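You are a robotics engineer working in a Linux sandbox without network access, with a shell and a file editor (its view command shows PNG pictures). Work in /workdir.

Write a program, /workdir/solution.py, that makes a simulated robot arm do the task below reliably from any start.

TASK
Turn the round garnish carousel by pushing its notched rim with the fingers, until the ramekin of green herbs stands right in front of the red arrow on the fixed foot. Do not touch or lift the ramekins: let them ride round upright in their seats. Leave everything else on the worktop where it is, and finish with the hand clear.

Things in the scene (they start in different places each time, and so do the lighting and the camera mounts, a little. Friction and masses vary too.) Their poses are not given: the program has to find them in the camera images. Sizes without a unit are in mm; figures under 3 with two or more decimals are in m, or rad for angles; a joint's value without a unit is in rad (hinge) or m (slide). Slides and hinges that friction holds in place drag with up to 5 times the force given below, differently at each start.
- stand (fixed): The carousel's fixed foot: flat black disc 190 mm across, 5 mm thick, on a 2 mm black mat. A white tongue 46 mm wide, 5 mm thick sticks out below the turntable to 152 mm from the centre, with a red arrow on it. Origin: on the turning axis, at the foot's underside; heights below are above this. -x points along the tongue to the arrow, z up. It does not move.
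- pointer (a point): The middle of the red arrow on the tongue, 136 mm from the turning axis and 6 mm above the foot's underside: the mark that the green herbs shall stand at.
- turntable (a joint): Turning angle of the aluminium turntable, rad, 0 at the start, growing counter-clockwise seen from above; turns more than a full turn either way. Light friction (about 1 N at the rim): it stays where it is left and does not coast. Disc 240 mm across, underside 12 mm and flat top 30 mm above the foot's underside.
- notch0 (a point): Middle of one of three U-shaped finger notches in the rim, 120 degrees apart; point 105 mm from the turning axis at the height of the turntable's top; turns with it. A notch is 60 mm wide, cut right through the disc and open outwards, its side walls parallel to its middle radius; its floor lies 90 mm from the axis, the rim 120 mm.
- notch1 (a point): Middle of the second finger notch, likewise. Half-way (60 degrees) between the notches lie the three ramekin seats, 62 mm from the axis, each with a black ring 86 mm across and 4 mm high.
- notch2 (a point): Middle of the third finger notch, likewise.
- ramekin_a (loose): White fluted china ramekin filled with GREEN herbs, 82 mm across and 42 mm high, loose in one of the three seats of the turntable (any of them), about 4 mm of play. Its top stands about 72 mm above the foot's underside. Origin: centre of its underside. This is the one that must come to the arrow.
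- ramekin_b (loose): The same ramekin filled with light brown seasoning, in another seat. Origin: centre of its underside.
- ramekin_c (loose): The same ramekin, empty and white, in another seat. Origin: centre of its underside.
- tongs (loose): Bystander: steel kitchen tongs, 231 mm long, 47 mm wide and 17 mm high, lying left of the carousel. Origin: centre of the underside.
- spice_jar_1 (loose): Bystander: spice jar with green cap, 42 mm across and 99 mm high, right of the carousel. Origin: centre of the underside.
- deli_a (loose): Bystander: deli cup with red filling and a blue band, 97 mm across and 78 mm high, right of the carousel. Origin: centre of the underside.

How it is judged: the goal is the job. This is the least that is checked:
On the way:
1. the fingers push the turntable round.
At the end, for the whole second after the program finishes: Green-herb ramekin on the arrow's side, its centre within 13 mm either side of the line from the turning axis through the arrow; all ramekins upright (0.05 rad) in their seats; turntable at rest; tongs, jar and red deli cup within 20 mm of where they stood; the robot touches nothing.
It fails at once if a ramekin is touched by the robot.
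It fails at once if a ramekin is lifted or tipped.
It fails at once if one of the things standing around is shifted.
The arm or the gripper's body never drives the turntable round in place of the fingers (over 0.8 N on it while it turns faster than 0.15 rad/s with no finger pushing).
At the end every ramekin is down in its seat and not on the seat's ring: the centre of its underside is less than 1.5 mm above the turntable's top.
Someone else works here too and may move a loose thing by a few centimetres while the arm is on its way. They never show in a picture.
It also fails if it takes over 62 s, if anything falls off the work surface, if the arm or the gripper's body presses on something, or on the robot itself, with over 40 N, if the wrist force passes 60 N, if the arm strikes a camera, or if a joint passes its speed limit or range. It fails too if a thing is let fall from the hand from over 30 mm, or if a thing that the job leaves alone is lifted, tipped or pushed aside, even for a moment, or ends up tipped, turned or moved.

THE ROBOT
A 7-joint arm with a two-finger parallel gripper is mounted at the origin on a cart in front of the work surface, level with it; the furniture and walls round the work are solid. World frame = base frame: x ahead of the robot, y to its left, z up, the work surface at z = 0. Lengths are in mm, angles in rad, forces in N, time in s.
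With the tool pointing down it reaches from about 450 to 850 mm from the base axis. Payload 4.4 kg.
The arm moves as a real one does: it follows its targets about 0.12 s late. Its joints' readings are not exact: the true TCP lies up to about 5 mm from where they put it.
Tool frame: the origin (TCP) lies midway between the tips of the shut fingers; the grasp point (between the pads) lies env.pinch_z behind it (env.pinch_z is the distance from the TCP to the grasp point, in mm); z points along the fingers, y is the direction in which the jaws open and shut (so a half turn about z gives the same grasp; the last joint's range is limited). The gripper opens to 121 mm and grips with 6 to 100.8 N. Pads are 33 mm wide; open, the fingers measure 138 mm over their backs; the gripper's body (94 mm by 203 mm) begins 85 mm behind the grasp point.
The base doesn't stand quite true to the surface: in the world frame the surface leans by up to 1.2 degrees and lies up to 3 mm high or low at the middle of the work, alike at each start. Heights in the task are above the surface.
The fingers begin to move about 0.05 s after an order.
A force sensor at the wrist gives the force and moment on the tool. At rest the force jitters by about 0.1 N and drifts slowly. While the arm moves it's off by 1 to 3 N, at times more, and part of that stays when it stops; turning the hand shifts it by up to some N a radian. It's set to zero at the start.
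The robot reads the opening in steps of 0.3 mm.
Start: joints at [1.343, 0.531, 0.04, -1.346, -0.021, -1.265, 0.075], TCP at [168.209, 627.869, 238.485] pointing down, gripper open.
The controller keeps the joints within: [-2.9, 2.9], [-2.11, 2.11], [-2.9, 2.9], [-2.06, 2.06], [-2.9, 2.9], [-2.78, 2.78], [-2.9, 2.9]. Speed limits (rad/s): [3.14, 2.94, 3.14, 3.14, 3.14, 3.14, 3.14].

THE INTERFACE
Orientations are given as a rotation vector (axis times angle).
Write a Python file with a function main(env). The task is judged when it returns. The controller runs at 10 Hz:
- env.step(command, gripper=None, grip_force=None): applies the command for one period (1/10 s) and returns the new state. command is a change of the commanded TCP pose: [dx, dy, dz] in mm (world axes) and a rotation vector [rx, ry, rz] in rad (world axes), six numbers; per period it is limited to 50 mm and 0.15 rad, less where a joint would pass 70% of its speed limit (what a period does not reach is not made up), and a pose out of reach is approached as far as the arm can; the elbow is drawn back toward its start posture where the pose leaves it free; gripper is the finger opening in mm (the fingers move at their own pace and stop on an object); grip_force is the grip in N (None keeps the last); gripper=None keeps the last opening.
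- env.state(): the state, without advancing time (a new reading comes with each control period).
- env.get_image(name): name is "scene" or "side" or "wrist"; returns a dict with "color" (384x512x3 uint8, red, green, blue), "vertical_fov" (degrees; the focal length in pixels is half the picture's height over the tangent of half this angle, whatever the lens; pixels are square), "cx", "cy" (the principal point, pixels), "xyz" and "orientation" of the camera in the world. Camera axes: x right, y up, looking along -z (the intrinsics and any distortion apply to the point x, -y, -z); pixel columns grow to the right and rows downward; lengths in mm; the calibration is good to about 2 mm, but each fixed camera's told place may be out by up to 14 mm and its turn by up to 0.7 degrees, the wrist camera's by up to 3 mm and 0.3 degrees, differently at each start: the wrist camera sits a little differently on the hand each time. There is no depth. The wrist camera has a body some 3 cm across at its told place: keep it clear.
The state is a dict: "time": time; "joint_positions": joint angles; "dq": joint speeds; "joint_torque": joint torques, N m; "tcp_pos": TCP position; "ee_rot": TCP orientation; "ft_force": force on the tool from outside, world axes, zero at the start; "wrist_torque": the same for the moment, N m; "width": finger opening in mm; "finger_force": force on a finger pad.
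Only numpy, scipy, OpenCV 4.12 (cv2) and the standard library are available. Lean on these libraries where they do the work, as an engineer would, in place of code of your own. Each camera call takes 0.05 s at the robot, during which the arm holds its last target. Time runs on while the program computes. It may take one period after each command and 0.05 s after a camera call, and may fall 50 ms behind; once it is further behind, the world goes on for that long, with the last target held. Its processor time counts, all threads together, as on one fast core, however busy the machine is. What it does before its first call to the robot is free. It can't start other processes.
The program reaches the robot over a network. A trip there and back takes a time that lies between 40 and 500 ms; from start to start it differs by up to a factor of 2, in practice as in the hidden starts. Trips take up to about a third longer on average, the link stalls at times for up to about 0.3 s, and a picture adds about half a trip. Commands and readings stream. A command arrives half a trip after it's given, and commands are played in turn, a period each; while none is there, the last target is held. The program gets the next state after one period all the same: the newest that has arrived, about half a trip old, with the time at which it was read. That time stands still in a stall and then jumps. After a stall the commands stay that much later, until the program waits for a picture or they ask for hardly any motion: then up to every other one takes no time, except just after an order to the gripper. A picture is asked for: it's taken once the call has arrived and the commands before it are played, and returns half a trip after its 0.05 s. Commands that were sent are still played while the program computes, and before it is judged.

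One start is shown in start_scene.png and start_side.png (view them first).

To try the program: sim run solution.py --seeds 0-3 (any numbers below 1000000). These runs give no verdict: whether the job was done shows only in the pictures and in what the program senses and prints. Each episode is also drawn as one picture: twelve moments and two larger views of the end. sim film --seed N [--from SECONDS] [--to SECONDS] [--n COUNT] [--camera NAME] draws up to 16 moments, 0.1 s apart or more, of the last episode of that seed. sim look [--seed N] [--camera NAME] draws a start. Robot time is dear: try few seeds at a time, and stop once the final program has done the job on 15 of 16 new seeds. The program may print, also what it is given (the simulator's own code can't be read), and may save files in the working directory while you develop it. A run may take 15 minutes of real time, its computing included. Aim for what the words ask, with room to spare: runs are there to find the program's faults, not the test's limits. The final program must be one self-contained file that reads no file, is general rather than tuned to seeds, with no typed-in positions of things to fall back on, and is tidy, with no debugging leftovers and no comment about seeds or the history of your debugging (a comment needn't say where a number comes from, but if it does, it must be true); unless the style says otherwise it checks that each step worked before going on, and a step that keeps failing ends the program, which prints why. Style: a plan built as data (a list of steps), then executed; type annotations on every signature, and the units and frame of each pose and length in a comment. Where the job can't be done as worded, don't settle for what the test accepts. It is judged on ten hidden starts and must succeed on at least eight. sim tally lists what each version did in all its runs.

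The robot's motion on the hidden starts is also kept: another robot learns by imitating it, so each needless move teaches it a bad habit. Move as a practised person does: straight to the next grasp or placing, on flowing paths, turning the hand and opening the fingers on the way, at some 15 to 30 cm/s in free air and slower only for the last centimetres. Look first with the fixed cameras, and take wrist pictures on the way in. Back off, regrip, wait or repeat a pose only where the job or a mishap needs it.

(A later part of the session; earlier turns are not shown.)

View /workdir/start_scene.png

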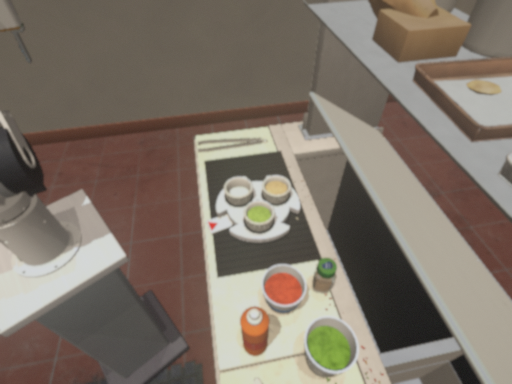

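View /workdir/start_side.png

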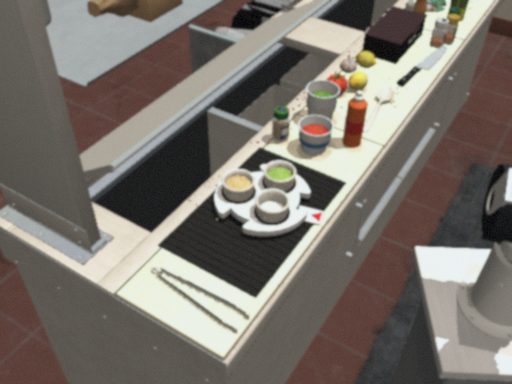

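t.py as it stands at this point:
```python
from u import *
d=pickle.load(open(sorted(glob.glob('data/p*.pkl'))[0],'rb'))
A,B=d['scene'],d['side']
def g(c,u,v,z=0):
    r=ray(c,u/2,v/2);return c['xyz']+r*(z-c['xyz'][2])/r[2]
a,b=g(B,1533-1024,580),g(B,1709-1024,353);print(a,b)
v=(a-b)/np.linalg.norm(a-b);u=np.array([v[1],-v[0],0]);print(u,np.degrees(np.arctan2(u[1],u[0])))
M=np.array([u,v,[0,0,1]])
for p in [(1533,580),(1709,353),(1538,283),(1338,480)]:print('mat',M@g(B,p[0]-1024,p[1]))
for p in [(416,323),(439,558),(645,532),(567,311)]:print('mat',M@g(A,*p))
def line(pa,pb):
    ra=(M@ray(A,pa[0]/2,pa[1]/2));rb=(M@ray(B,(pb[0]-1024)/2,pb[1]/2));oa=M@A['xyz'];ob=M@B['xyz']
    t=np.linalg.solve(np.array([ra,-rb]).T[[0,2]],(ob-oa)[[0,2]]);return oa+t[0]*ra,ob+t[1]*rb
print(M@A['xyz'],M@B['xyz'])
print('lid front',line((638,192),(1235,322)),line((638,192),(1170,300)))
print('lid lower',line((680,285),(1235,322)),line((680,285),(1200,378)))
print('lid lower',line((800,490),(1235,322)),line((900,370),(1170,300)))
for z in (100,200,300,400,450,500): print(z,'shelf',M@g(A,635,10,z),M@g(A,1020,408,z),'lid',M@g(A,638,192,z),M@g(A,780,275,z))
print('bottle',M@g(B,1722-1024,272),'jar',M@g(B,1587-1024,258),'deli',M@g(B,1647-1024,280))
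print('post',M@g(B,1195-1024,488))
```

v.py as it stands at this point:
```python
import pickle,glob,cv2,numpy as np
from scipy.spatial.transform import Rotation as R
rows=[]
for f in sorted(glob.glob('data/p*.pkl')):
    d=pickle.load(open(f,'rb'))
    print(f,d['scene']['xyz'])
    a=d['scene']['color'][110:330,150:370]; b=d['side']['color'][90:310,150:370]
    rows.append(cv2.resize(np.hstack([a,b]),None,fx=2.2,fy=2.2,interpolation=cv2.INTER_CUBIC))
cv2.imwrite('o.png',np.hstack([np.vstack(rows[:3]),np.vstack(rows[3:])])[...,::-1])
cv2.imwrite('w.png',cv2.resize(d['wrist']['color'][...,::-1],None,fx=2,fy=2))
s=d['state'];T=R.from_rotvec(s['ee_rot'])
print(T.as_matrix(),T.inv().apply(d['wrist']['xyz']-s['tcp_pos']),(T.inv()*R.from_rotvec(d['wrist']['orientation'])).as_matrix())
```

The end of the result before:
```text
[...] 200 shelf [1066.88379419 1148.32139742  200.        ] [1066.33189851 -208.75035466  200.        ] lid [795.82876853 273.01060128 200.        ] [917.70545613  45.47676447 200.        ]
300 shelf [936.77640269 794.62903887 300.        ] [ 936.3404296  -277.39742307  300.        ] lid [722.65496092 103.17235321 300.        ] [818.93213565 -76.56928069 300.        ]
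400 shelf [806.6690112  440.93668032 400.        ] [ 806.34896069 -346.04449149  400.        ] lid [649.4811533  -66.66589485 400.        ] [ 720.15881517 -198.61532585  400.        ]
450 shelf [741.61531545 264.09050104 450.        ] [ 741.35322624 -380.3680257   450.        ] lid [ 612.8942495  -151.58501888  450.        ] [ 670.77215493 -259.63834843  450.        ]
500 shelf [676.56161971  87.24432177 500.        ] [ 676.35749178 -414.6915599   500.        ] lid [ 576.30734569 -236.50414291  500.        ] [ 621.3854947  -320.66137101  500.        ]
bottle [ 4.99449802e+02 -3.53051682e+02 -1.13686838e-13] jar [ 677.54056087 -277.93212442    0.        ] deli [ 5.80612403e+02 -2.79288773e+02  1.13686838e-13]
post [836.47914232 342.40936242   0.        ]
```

```bash
cd /workdir; cat >> t.py <<'E'
ims=[]
for c in (A,B):
    im=cv2.resize(c['color'][...,::-1],None,fx=2,fy=2,interpolation=cv2.INTER_CUBIC)
    im=(255*(im/255)**.8).astype(np.uint8)
    for (uu,z,col) in [(808,185,(0,0,255)),(760,250,(0,255,0)),(795,410,(255,0,0)),(741,450,(255,255,0))]:
        P=np.array([[uu,vv,z] for vv in range(-400,401,50)])@M
        for p in proj(c,P)*2: cv2.circle(im,tuple(p.astype(int)),3,col,-1)
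    ims.append(im)
cv2.imwrite('w.png',np.hstack(ims))
E
python3 t.py >/dev/null
```

View /workdir/w.png

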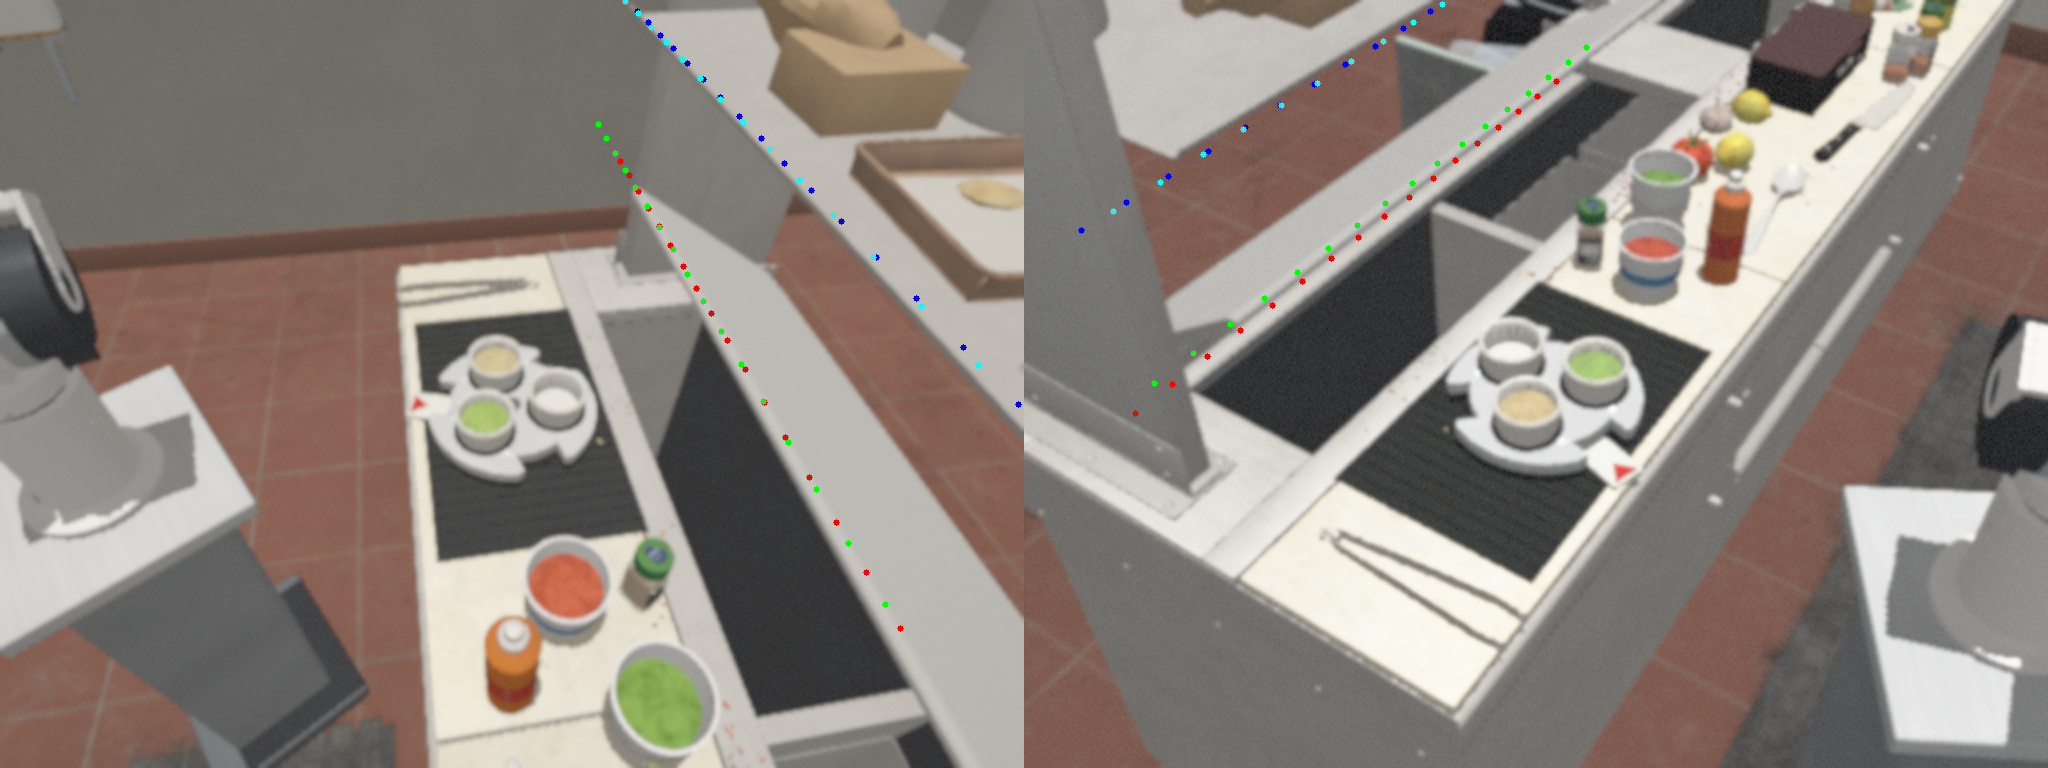

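```bash
cd /workdir; cat > solution.py <<'E'
"""Turn the garnish carousel until the green herbs stand at the red arrow.

The shut fingers go down into one notch and push it round in a single stroke
along the robot's side of the rim, the hand turning with the turntable.

Lengths are in mm, angles in rad, forces in N, times in s. Frames:
  world  the robot's base frame; a bearing is an angle about its z axis, from +x.
  notch  origin on the turning axis at the foot's underside, x out through the
         middle of a notch, y counter-clockwise, z up.
A hand pose is the array [x, y, z, yaw, lean]: the TCP (mm, world), the bearing of
the tool's x axis (rad) and the tilt of the hand's top away from the base (rad).
"""
from dataclasses import dataclass
from typing import Any, Callable, Optional

import cv2
import numpy as np
from scipy.interpolate import BPoly
from scipy.ndimage import map_coordinates
from scipy.optimize import least_squares
from scipy.spatial.transform import Rotation

# The carousel: mm, radii from the turning axis, heights above the foot's underside.
MAT_THICKNESS = 2.0
RIM_RADIUS = 120.0
DISC_BOTTOM, DISC_TOP = 12.0, 30.0
NOTCH_FLOOR, NOTCH_HALF_WIDTH = 90.0, 30.0
SEAT_RADIUS = 62.0
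RAMEKIN_RADIUS, RAMEKIN_TOP = 41.0, 72.0
HERBS_HEIGHT = 63.0
ARROW_RADIUS, ARROW_HEIGHT = 136.0, 6.0
SEAT_BEARINGS = np.radians([0.0, 120.0, -120.0])  # rad from the herbs' seat
NOTCH_BEARINGS = np.radians([60.0, -60.0, 180.0])  # rad from the herbs' seat

# The TCP in the notch frame, mm.
FINGER_X = 116.0
ENTRY_Y = 8.0  # on the way down, towards the wall that will be pushed
PUSH_Y = NOTCH_HALF_WIDTH - 8.5  # a shut finger's back lies on the wall
PUSH_Z = 18.0
HOVER_Z = 110.0


class StepFailed(Exception):
    """A step's check did not hold; the message says why."""


def wrap(angle: float) -> float:
    """The same angle (rad) between -pi and pi."""
    return (angle + np.pi) % (2 * np.pi) - np.pi


def bearing_of(vector: np.ndarray) -> float:
    """Bearing (rad) of a world vector."""
    return float(np.arctan2(vector[1], vector[0]))


def turned(points: np.ndarray, angle: Any) -> np.ndarray:
    """Points (..., 3) turned about z by an angle (rad), or by angles that broadcast."""
    flat = (points[..., 0] + 1j * points[..., 1]) * np.exp(1j * angle)
    return np.stack(np.broadcast_arrays(flat.real, flat.imag, points[..., 2]), axis=-1)


# ---------------------------------------------------------------- seeing

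@dataclass(frozen=True)
class Carousel:
    centre: np.ndarray  # turning axis at the foot's underside: mm, world
    herbs: float  # bearing of the herbs' seat from the axis: rad, world


class Picture:
    """One camera picture with its pinhole geometry."""

    def __init__(self, image: dict) -> None:
        self.rgb = image["color"].astype(np.float32)
        self.grey = cv2.GaussianBlur(self.rgb.min(axis=2), (0, 0), 0.7)
        self.eye = np.asarray(image["xyz"], float)  # mm, world
        self.axes = Rotation.from_rotvec(image["orientation"]).as_matrix() * [1, -1, -1]
        self.focal = len(self.rgb) / 2 / np.tan(np.radians(image["vertical_fov"]) / 2)
        self.principal = np.array([image["cx"], image["cy"]])

    def project(self, points: np.ndarray) -> np.ndarray:
        """Pixels (column, row) of points (mm, world)."""
        local = (points - self.eye) @ self.axes
        return self.principal + self.focal * local[..., :2] / local[..., 2:]

    def on_plane(self, pixels: np.ndarray, z: float) -> np.ndarray:
        """Points (mm, world) at height z (mm, world) that these pixels show."""
        rays = np.c_[(pixels - self.principal) / self.focal, np.ones(len(pixels))] @ self.axes.T
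        return self.eye + rays * (z - self.eye[2]) / rays[:, 2:]

    def brightness(self, points: np.ndarray) -> np.ndarray:
        """Grey level seen at points (mm, world); NaN outside the picture."""
        pixels = self.project(points)
        return map_coordinates(self.grey, [pixels[..., 1], pixels[..., 0]], order=1, cval=np.nan)

    def patches(self, mask: np.ndarray, z: float, areas: tuple[float, float]) -> list[np.ndarray]:
        """Centres (mm, world) of the mask's patches at height z with an area in range (mm^2)."""
        centres = []
        for contour in cv2.findContours(mask.astype(np.uint8), cv2.RETR_LIST, cv2.CHAIN_APPROX_SIMPLE)[0]:
            m = cv2.moments(self.on_plane(contour[:, 0], z)[:, None, :2].astype(np.float32))
            if areas[0] < m["m00"] < areas[1]:
                centres.append(np.array([m["m10"] / m["m00"], m["m01"] / m["m00"], z]))
        return centres


def turntable_outline() -> tuple[np.ndarray, np.ndarray]:
    """Points (mm from the foot's origin, herbs along +x) and outward normals of the top edge."""
    out = np.array([1.0, 0.0, 0.0])
    rim = turned(out, np.radians(np.linspace(18, 102, 24)))
    floor = turned(out, np.radians(np.linspace(-10, 10, 5)))
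    points, normals = [rim * RIM_RADIUS, floor * NOTCH_FLOOR], [rim, floor]
    for side in (-1, 1):
        points.append(np.linspace([94, side * NOTCH_HALF_WIDTH, 0], [111, side * NOTCH_HALF_WIDTH, 0], 7))
        normals.append(np.tile([0, -side, 0], (7, 1)))
    return (turned(np.vstack(points), NOTCH_BEARINGS[:, None]).reshape(-1, 3) + [0, 0, DISC_TOP],
            turned(np.vstack(normals), NOTCH_BEARINGS[:, None]).reshape(-1, 3))


OUTLINE, NORMALS = turntable_outline()


def silhouette(picture: Picture, carousel: Carousel) -> tuple[np.ndarray, np.ndarray]:
    """The outline points and normals that bound the disc in this view, in OUTLINE's frame."""
    eye = turned(picture.eye - carousel.centre, -carousel.herbs)
    points = OUTLINE.copy()
    points[np.sum((eye - points) * NORMALS, axis=1) > 0, 2] = DISC_BOTTOM
    seats = turned(np.array([SEAT_RADIUS, 0, 0]), SEAT_BEARINGS)
    seen = np.ones(len(points), bool)
    for height in ((DISC_TOP + RAMEKIN_TOP) / 2, RAMEKIN_TOP):
        sight = points + (eye - points) * (height - points[:, 2:]) / (eye[2] - points[:, 2:])
        seen &= np.linalg.norm((sight[:, None] - seats)[..., :2], axis=2).min(axis=1) > RAMEKIN_RADIUS + 3
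    return points[seen], NORMALS[seen]


def guess_carousel(picture: Picture, z: float) -> Carousel:
    """The bright notched disc round a green patch, with its foot at height z (mm, world)."""
    red, green, blue = cv2.split(picture.rgb)
    herbs = picture.patches((green > 1.1 * red) & (green > 1.35 * blue) & (green > 50), z + HERBS_HEIGHT, (1200, 5200))
    if not herbs:
        raise StepFailed("no green herbs in sight")
    bearings = np.radians(np.arange(0, 360, 3))
    centres = np.array(herbs)[:, None] - turned(np.array([SEAT_RADIUS, 0, HERBS_HEIGHT]), bearings)
    inside, outside = (picture.brightness(centres[:, :, None] + turned(OUTLINE + gap * NORMALS, bearings[:, None]))
                       for gap in (-6, 10))
    contrast = np.nansum(inside - outside, axis=2)
    patch, turn = np.unravel_index(contrast.argmax(), contrast.shape)
    return Carousel(centres[patch, turn], bearings[turn])


def fit_edges(picture: Picture, carousel: Carousel, search: float, fit_height: bool) -> tuple[Carousel, int]:
    """Fit the outline to the edges within `search` mm of it; also count the points that agree."""
    points, normals = silhouette(picture, carousel)
    offsets = np.linspace(-search, search, 49)
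    probes = carousel.centre + turned(points[:, None] + offsets[:, None] * normals[:, None], carousel.herbs)
    darkening = -np.gradient(picture.brightness(probes), offsets, axis=1)  # grey levels per mm
    sharp = darkening.max(axis=1) > 5
    if sharp.sum() < 20:
        return carousel, 0
    edges = picture.project(probes[sharp, darkening[sharp].argmax(axis=1)])
    points, normals = points[sharp], normals[sharp]

    def moved(change: np.ndarray) -> Carousel:
        rise = change[3] if fit_height else 0.0
        return Carousel(carousel.centre + [change[0], change[1], rise], carousel.herbs + change[2] / RIM_RADIUS)

    def misfit(change: np.ndarray) -> np.ndarray:
        trial = moved(change)
        seen = turned(picture.on_plane(edges, trial.centre[2] + points[:, 2:]) - trial.centre, -trial.herbs)
        return np.sum((seen - points) * normals, axis=1)

    fit = least_squares(misfit, np.zeros(3 + fit_height), loss="soft_l1", f_scale=0.7, ftol=1e-3)
    return moved(fit.x), int(np.sum(np.abs(fit.fun) < 2.0))


def find_carousel(picture: Picture, z: float = MAT_THICKNESS, fit_height: bool = False) -> Carousel:
    """The carousel as one picture shows it, its foot at or near height z (mm, world)."""
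    carousel = guess_carousel(picture, z)
    for search in (12.0, 7.0, 4.0):
        carousel, agreeing = fit_edges(picture, carousel, search, fit_height)
    print("DBG agree", agreeing, len(silhouette(picture, carousel)[0]))
    if agreeing < 30:
        raise StepFailed("the turntable's outline does not match the picture")
    return carousel


def find_arrow(picture: Picture, carousel: Carousel) -> float:
    """Bearing (rad, world) of the red arrow from the turning axis."""
    red, green, blue = cv2.split(picture.rgb)
    redness = red - np.maximum(green, blue)
    spots = picture.patches((redness > 75) & (redness > 0.4 * red), carousel.centre[2] + ARROW_HEIGHT, (30, 450))
    misses = [abs(np.linalg.norm(spot - carousel.centre) - ARROW_RADIUS) for spot in spots]
    print("DBG arrow", np.round(misses,1))
    if min(misses, default=np.inf) > 10:
        raise StepFailed("no red arrow in sight")
    return bearing_of(spots[np.argmin(misses)] - carousel.centre)
E
cat > t2.py <<'E'
from solution import *
import pickle,glob,time
def draw(im,c,a,half=70,S=480):
    p=Picture(im);m=p.project(c.centre+[0,0,30]);k=S/2/half
    o=cv2.warpAffine(im['color'],np.array([[k,0,S/2-k*m[0]],[0,k,S/2-k*m[1]]]),(S,S),flags=cv2.INTER_CUBIC)
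    P=c.centre+turned(silhouette(p,c)[0],c.herbs)
    P=np.vstack([P,c.centre+turned(np.array([136,0,6.]),a),c.centre+turned(np.array([62,0,72.])+turned(np.array([41,0,0.]),np.arange(0,6.28,.3)),c.herbs)])
    for q in (p.project(P)-m)*k+S/2: cv2.circle(o,tuple(np.round(q).astype(int)),1,(0,0,255),-1)
    return o[...,::-1]
if __name__=='__main__':
  T=[]
  for f in sorted(glob.glob('data/p*.pkl')):
    d=pickle.load(open(f,'rb'))
    for n in('scene','side'):
        t=time.process_time();p=Picture(d[n]);c=find_carousel(p);a=find_arrow(p,c)
        print(n,c.centre.round(1),np.degrees([c.herbs,a,wrap(a-c.herbs)]).round(1),round(time.process_time()-t,3))
        T.append(draw(d[n],c,a))
  cv2.imwrite('o.png',np.vstack([np.hstack(T[i:i+4]) for i in (0,4,8)]))
E
python3 t2.py
```

View /workdir/o.png

```text
DBG agree 49 102
DBG arrow [245.6   1. ]
scene [ 501.5 -254.7    2. ] [193.1 136.8 -56.3] 0.041
DBG agree 34 92
DBG arrow [14.9]
Traceback (most recent call last):
  File "/workdir/t2.py", line 15, in <module>
    t=time.process_time();p=Picture(d[n]);c=find_carousel(p);a=find_arrow(p,c)
                                                               ~~~~~~~~~~^^^^^
  File "/workdir/solution.py", line 195, in find_arrow
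    raise StepFailed("no red arrow in sight")
solution.StepFailed: no red arrow in sight
```

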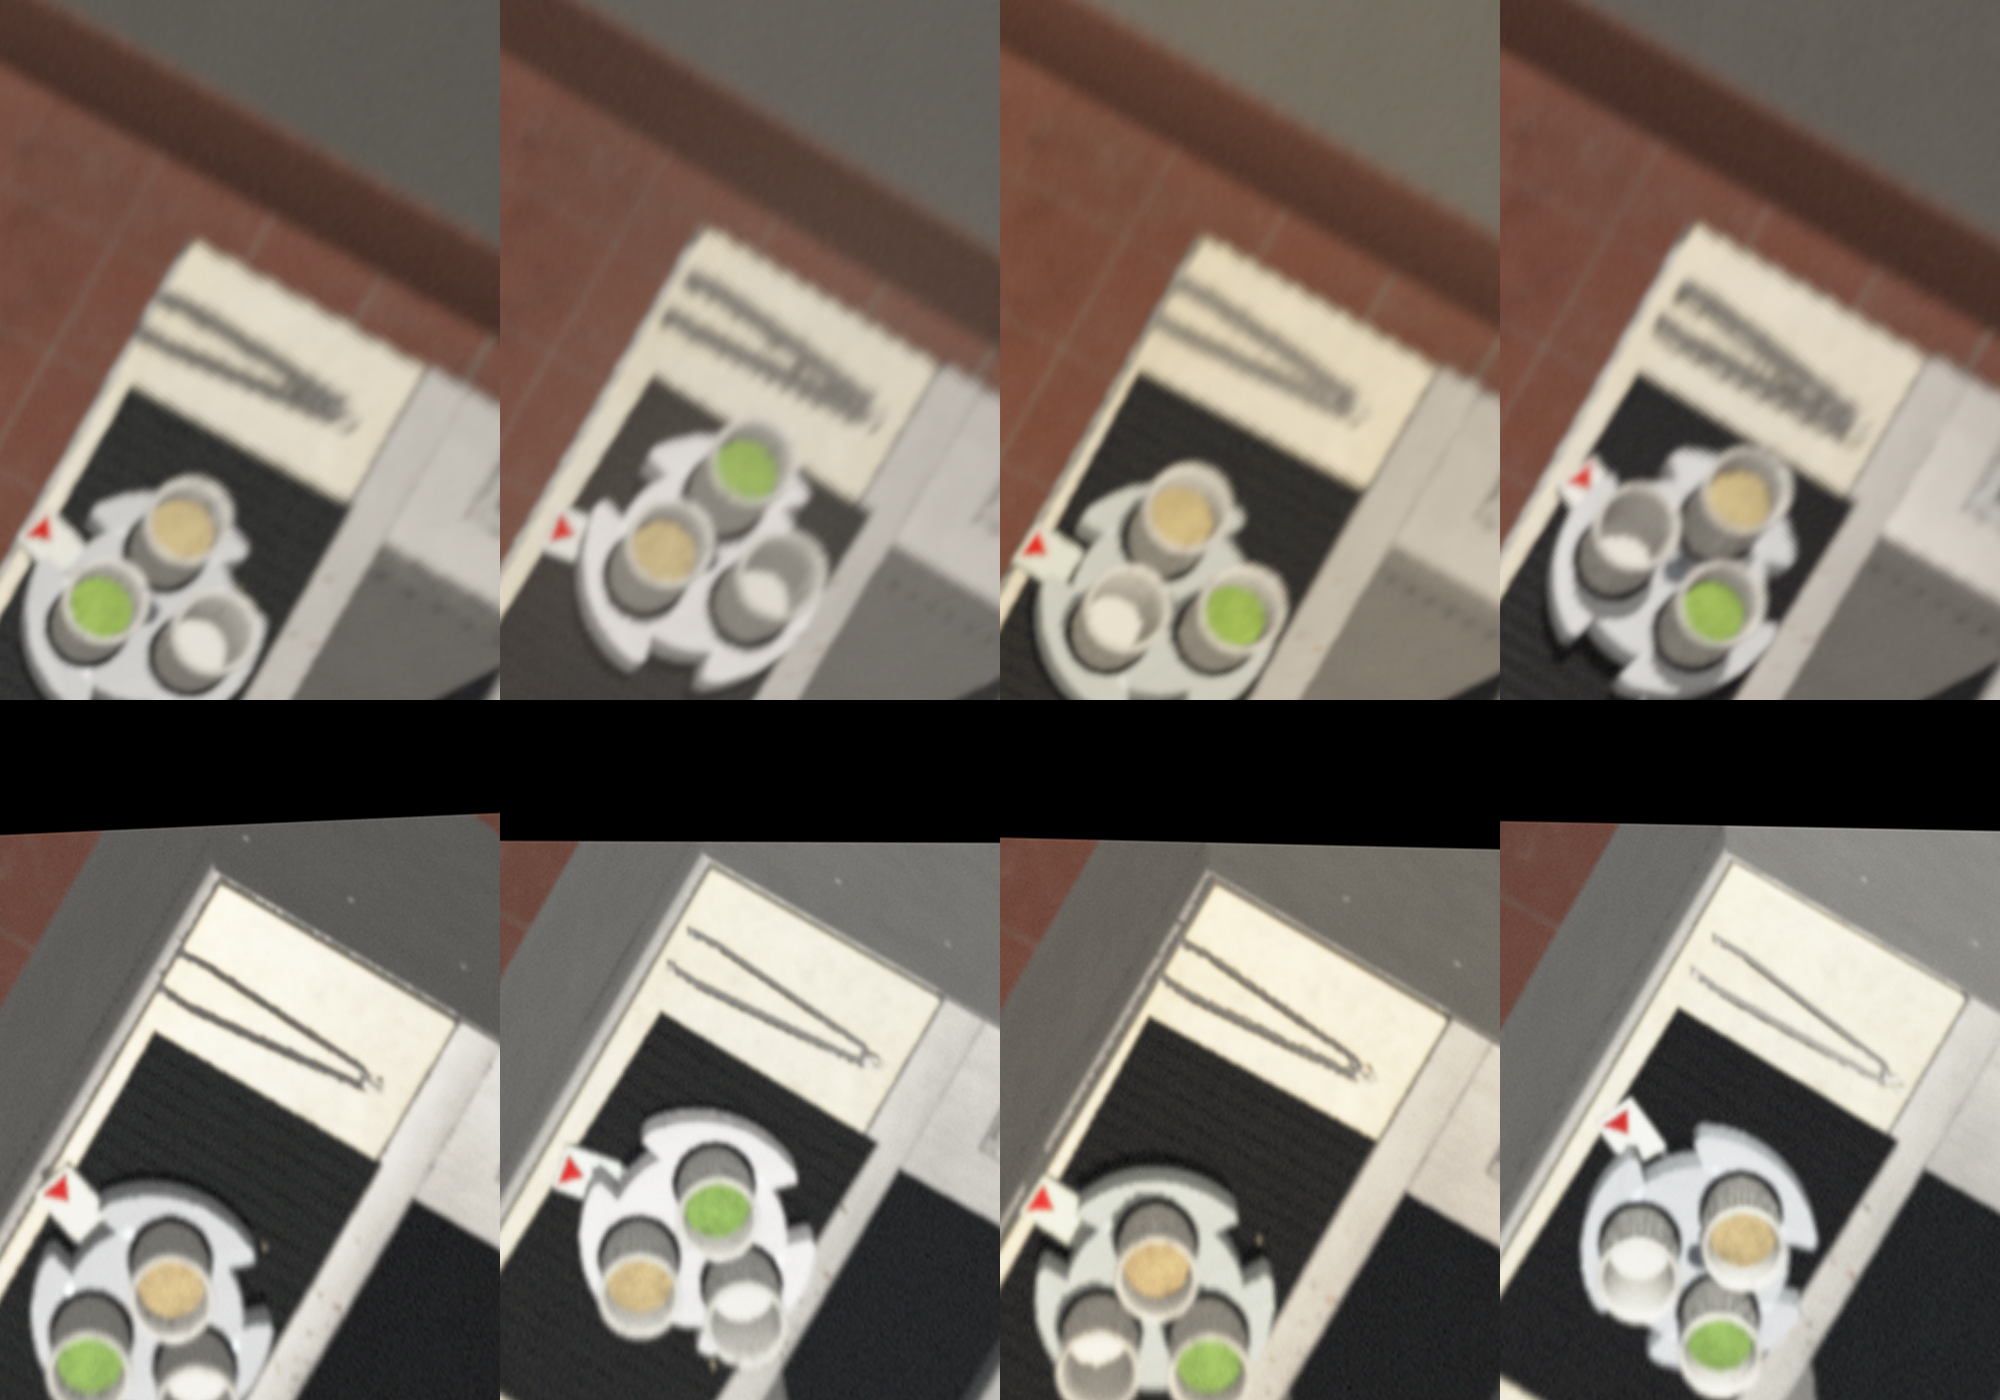

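```bash
cd /workdir; sed -i 's/if agreeing < 30/if agreeing < 3/; s/default=np.inf) > 10/default=np.inf) > 30/' solution.py; python3 t2.py
```

View /workdir/o.png

```text
DBG agree 49 102
DBG arrow [245.6   1. ]
scene [ 501.5 -254.7    2. ] [193.1 136.8 -56.3] 0.042
DBG agree 34 92
DBG arrow [14.9]
side [ 501.5 -278.8    2. ] [198.  128.8 -69.2] 0.031
DBG agree 41 100
DBG arrow [8.7]
scene [ 560.7 -202.6    2. ] [ 76.  162.9  87. ] 0.029
DBG agree 48 97
DBG arrow [2.9]
side [ 547.9 -191.7    2. ] [ 76.  159.3  83.3] 0.022
DBG agree 58 99
DBG arrow [2.1]
scene [ 511.1 -252.3    2. ] [329.1 147.3 178.2] 0.025
DBG agree 64 90
DBG arrow [3.8]
side [ 504.2 -250.3    2. ] [328.2 146.3 178.1] 0.026
DBG agree 51 95
DBG arrow [290.1 291.6 238.1   3.4]
scene [ 528.4 -217.1    2. ] [ 287.3  127.  -160.3] 0.028
DBG agree 50 106
DBG arrow [5.2]
side [ 550.  -207.4    2. ] [ 288.8  125.1 -163.7] 0.022
DBG agree 55 103
DBG arrow [257.2   1.5]
scene [ 508.1 -250.6    2. ] [ 52.4 129.4  77. ] 0.026
DBG agree 62 103
DBG arrow [15.2]
side [ 505.  -262.9    2. ] [ 52.9 122.7  69.8] 0.026
DBG agree 45 108
DBG arrow [3.9]
scene [ 510.5 -258.8    2. ] [ 309.6  134.7 -174.9] 0.03
DBG agree 36 98
DBG arrow [6.4]
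side [ 516.3 -261.1    2. ] [313.8 131.2 177.4] 0.023
```

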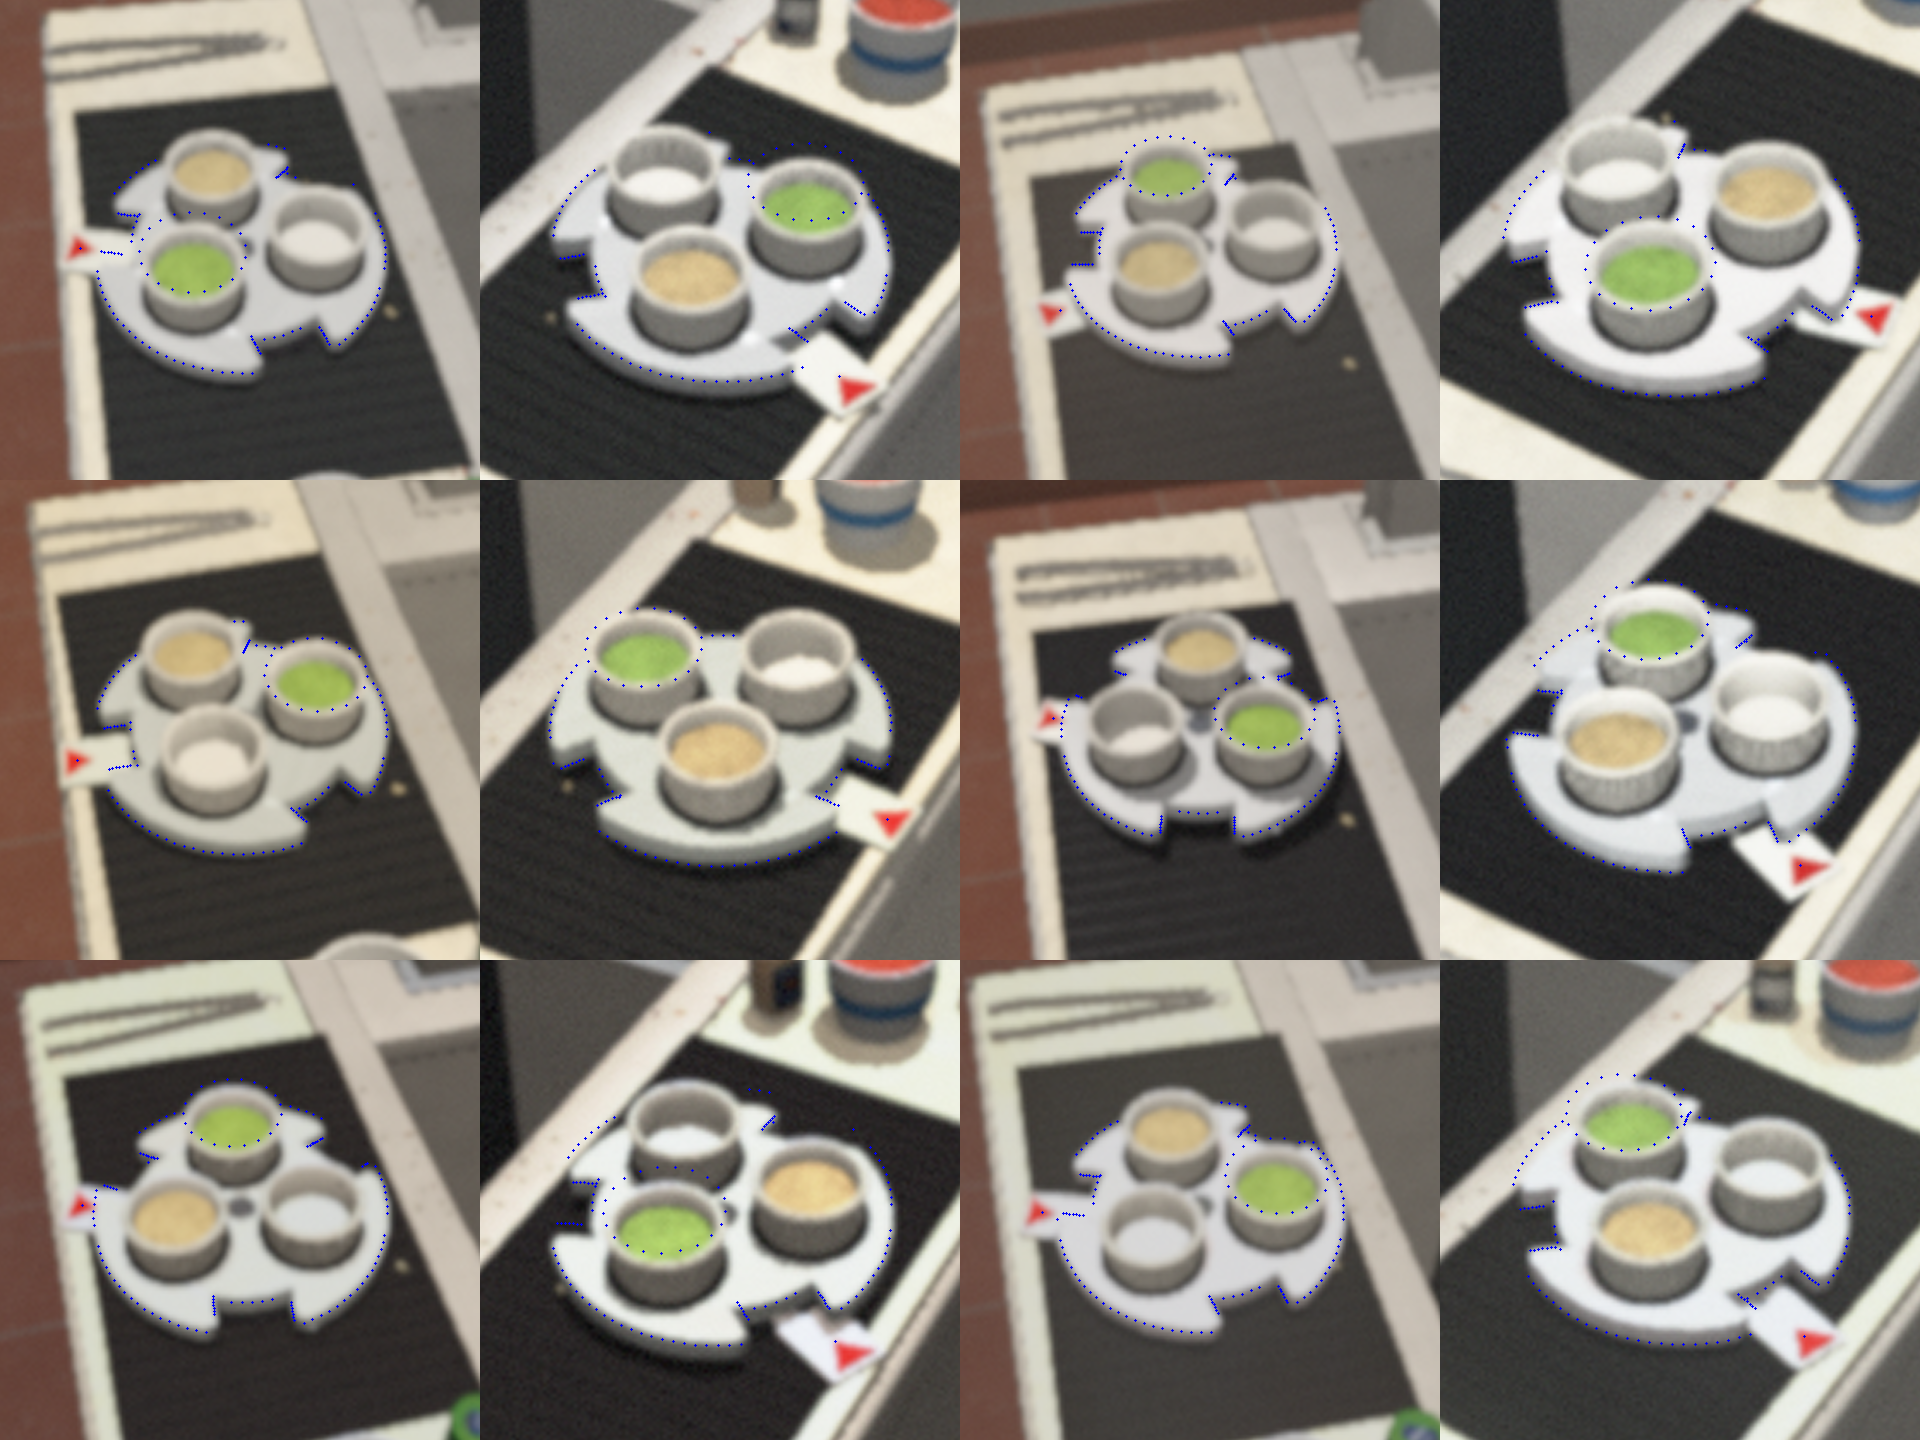

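```bash
cd /workdir; python3 - <<'E'
s=open('solution.py').read()
s=s.replace('''    points = OUTLINE.copy()
    points[np.sum((eye - points) * NORMALS, axis=1) > 0, 2] = DISC_BOTTOM
''','''    facing = np.sum((eye - OUTLINE) * NORMALS, axis=1) > 0
    points = np.vstack([OUTLINE, OUTLINE[facing] - [0, 0, DISC_TOP - DISC_BOTTOM]])
    normals = np.vstack([NORMALS, NORMALS[facing]])
''').replace("points[seen], NORMALS[seen]","points[seen], normals[seen]").replace("The outline points and normals that bound the disc in this view, in OUTLINE's frame.","Points (mm, OUTLINE's frame) and normals of the disc's edges that no ramekin hides.").replace("silhouette","visible_edges")
open('solution.py','w').write(s)
E
sed -i 's/silhouette/visible_edges/' t2.py; python3 t2.py; cat > t3.py <<'E'
from t2 import *
for f in sorted(glob.glob('data/p*.pkl')):
    d=pickle.load(open(f,'rb'))
    for n in('scene','side'):
        p=Picture(d[n]);g=guess_carousel(p,2);c=find_carousel(p);h=lambda c:c.centre+turned(np.array([62,0,0.]),c.herbs)
        print(n,(g.centre-c.centre).round(1),np.degrees(g.herbs-c.herbs).round(1),(h(g)-h(c)).round(1))
E
python3 t3.py | grep -v DBG
```

View /workdir/o.png

```text
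DBG agree 73 162
DBG arrow [236.5   2.1]
scene [ 495.8 -261.9    2. ] [194.2 133.  -61.2] 0.038
DBG agree 112 157
DBG arrow [5.4]
side [ 501.3 -266.6    2. ] [192.8 131.9 -60.9] 0.029
DBG agree 74 161
DBG arrow [4.7]
scene [ 553.7 -210.6    2. ] [ 73.9 159.   85. ] 0.029
DBG agree 76 158
DBG arrow [2.7]
side [ 548.  -190.9    2. ] [ 75.2 159.6  84.4] 0.025
DBG agree 91 158
DBG arrow [2.1]
scene [ 510.  -253.9    2. ] [328.6 146.4 177.9] 0.026
DBG agree 108 142
DBG arrow [3.9]
side [ 504.3 -250.2    2. ] [328.  146.4 178.4] 0.028
DBG agree 85 166
DBG arrow [282.9 284.4 231.    4.5]
scene [ 523.2 -222.2    2. ] [ 287.6  124.  -163.6] 0.027
DBG agree 78 167
DBG arrow [3.3]
side [ 549.1 -205.8    2. ] [ 287.6  125.2 -162.4] 0.024
DBG agree 75 166
DBG arrow [249.3   3.3]
scene [ 503.2 -256.7    2. ] [ 52.5 126.2  73.6] 0.03
DBG agree 100 167
DBG arrow [3.7]
side [ 504.6 -249.3    2. ] [ 52.2 125.6  73.4] 0.024
DBG agree 54 168
DBG arrow [3.6]
scene [ 505.5 -263.2    2. ] [ 310.8  132.  -178.8] 0.032
DBG agree 72 158
DBG arrow [3.5]
side [ 515.2 -258.2    2. ] [ 311.6  131.6 -179.9] 0.026
scene [-1.7 -0.3  0. ] 0.8 [-1.4 -1.1  0. ]
side [-0.3 -0.2  0. ] -0.8 [-0.5  0.6  0. ]
scene [2.5 2.2 0. ] 1.1 [1.4 2.5 0. ]
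side [-0.4  1.8  0. ] -0.2 [-0.1  1.7  0. ]
scene [0.  0.3 0. ] -1.6 [-0.9 -1.1  0. ]
side [-1.2 -0.2  0. ] 2.0 [-0.1  1.7  0. ]
scene [-1.6 -1.2  0. ] 0.4 [-1.2 -1.1  0. ]
side [-1.   5.5  0. ] 0.4 [-0.6  5.6  0. ]
scene [-3.4 -1.3  0. ] -1.5 [-2.1 -2.3  0. ]
side [-1.5  1.7  0. ] -1.2 [-0.4  0.9  0. ]
scene [-2.2 -3.3  0. ] 1.2 [-1.3 -2.5  0. ]
side [-2.5  4.5  0. ] 0.4 [-2.2  4.8  0. ]
```

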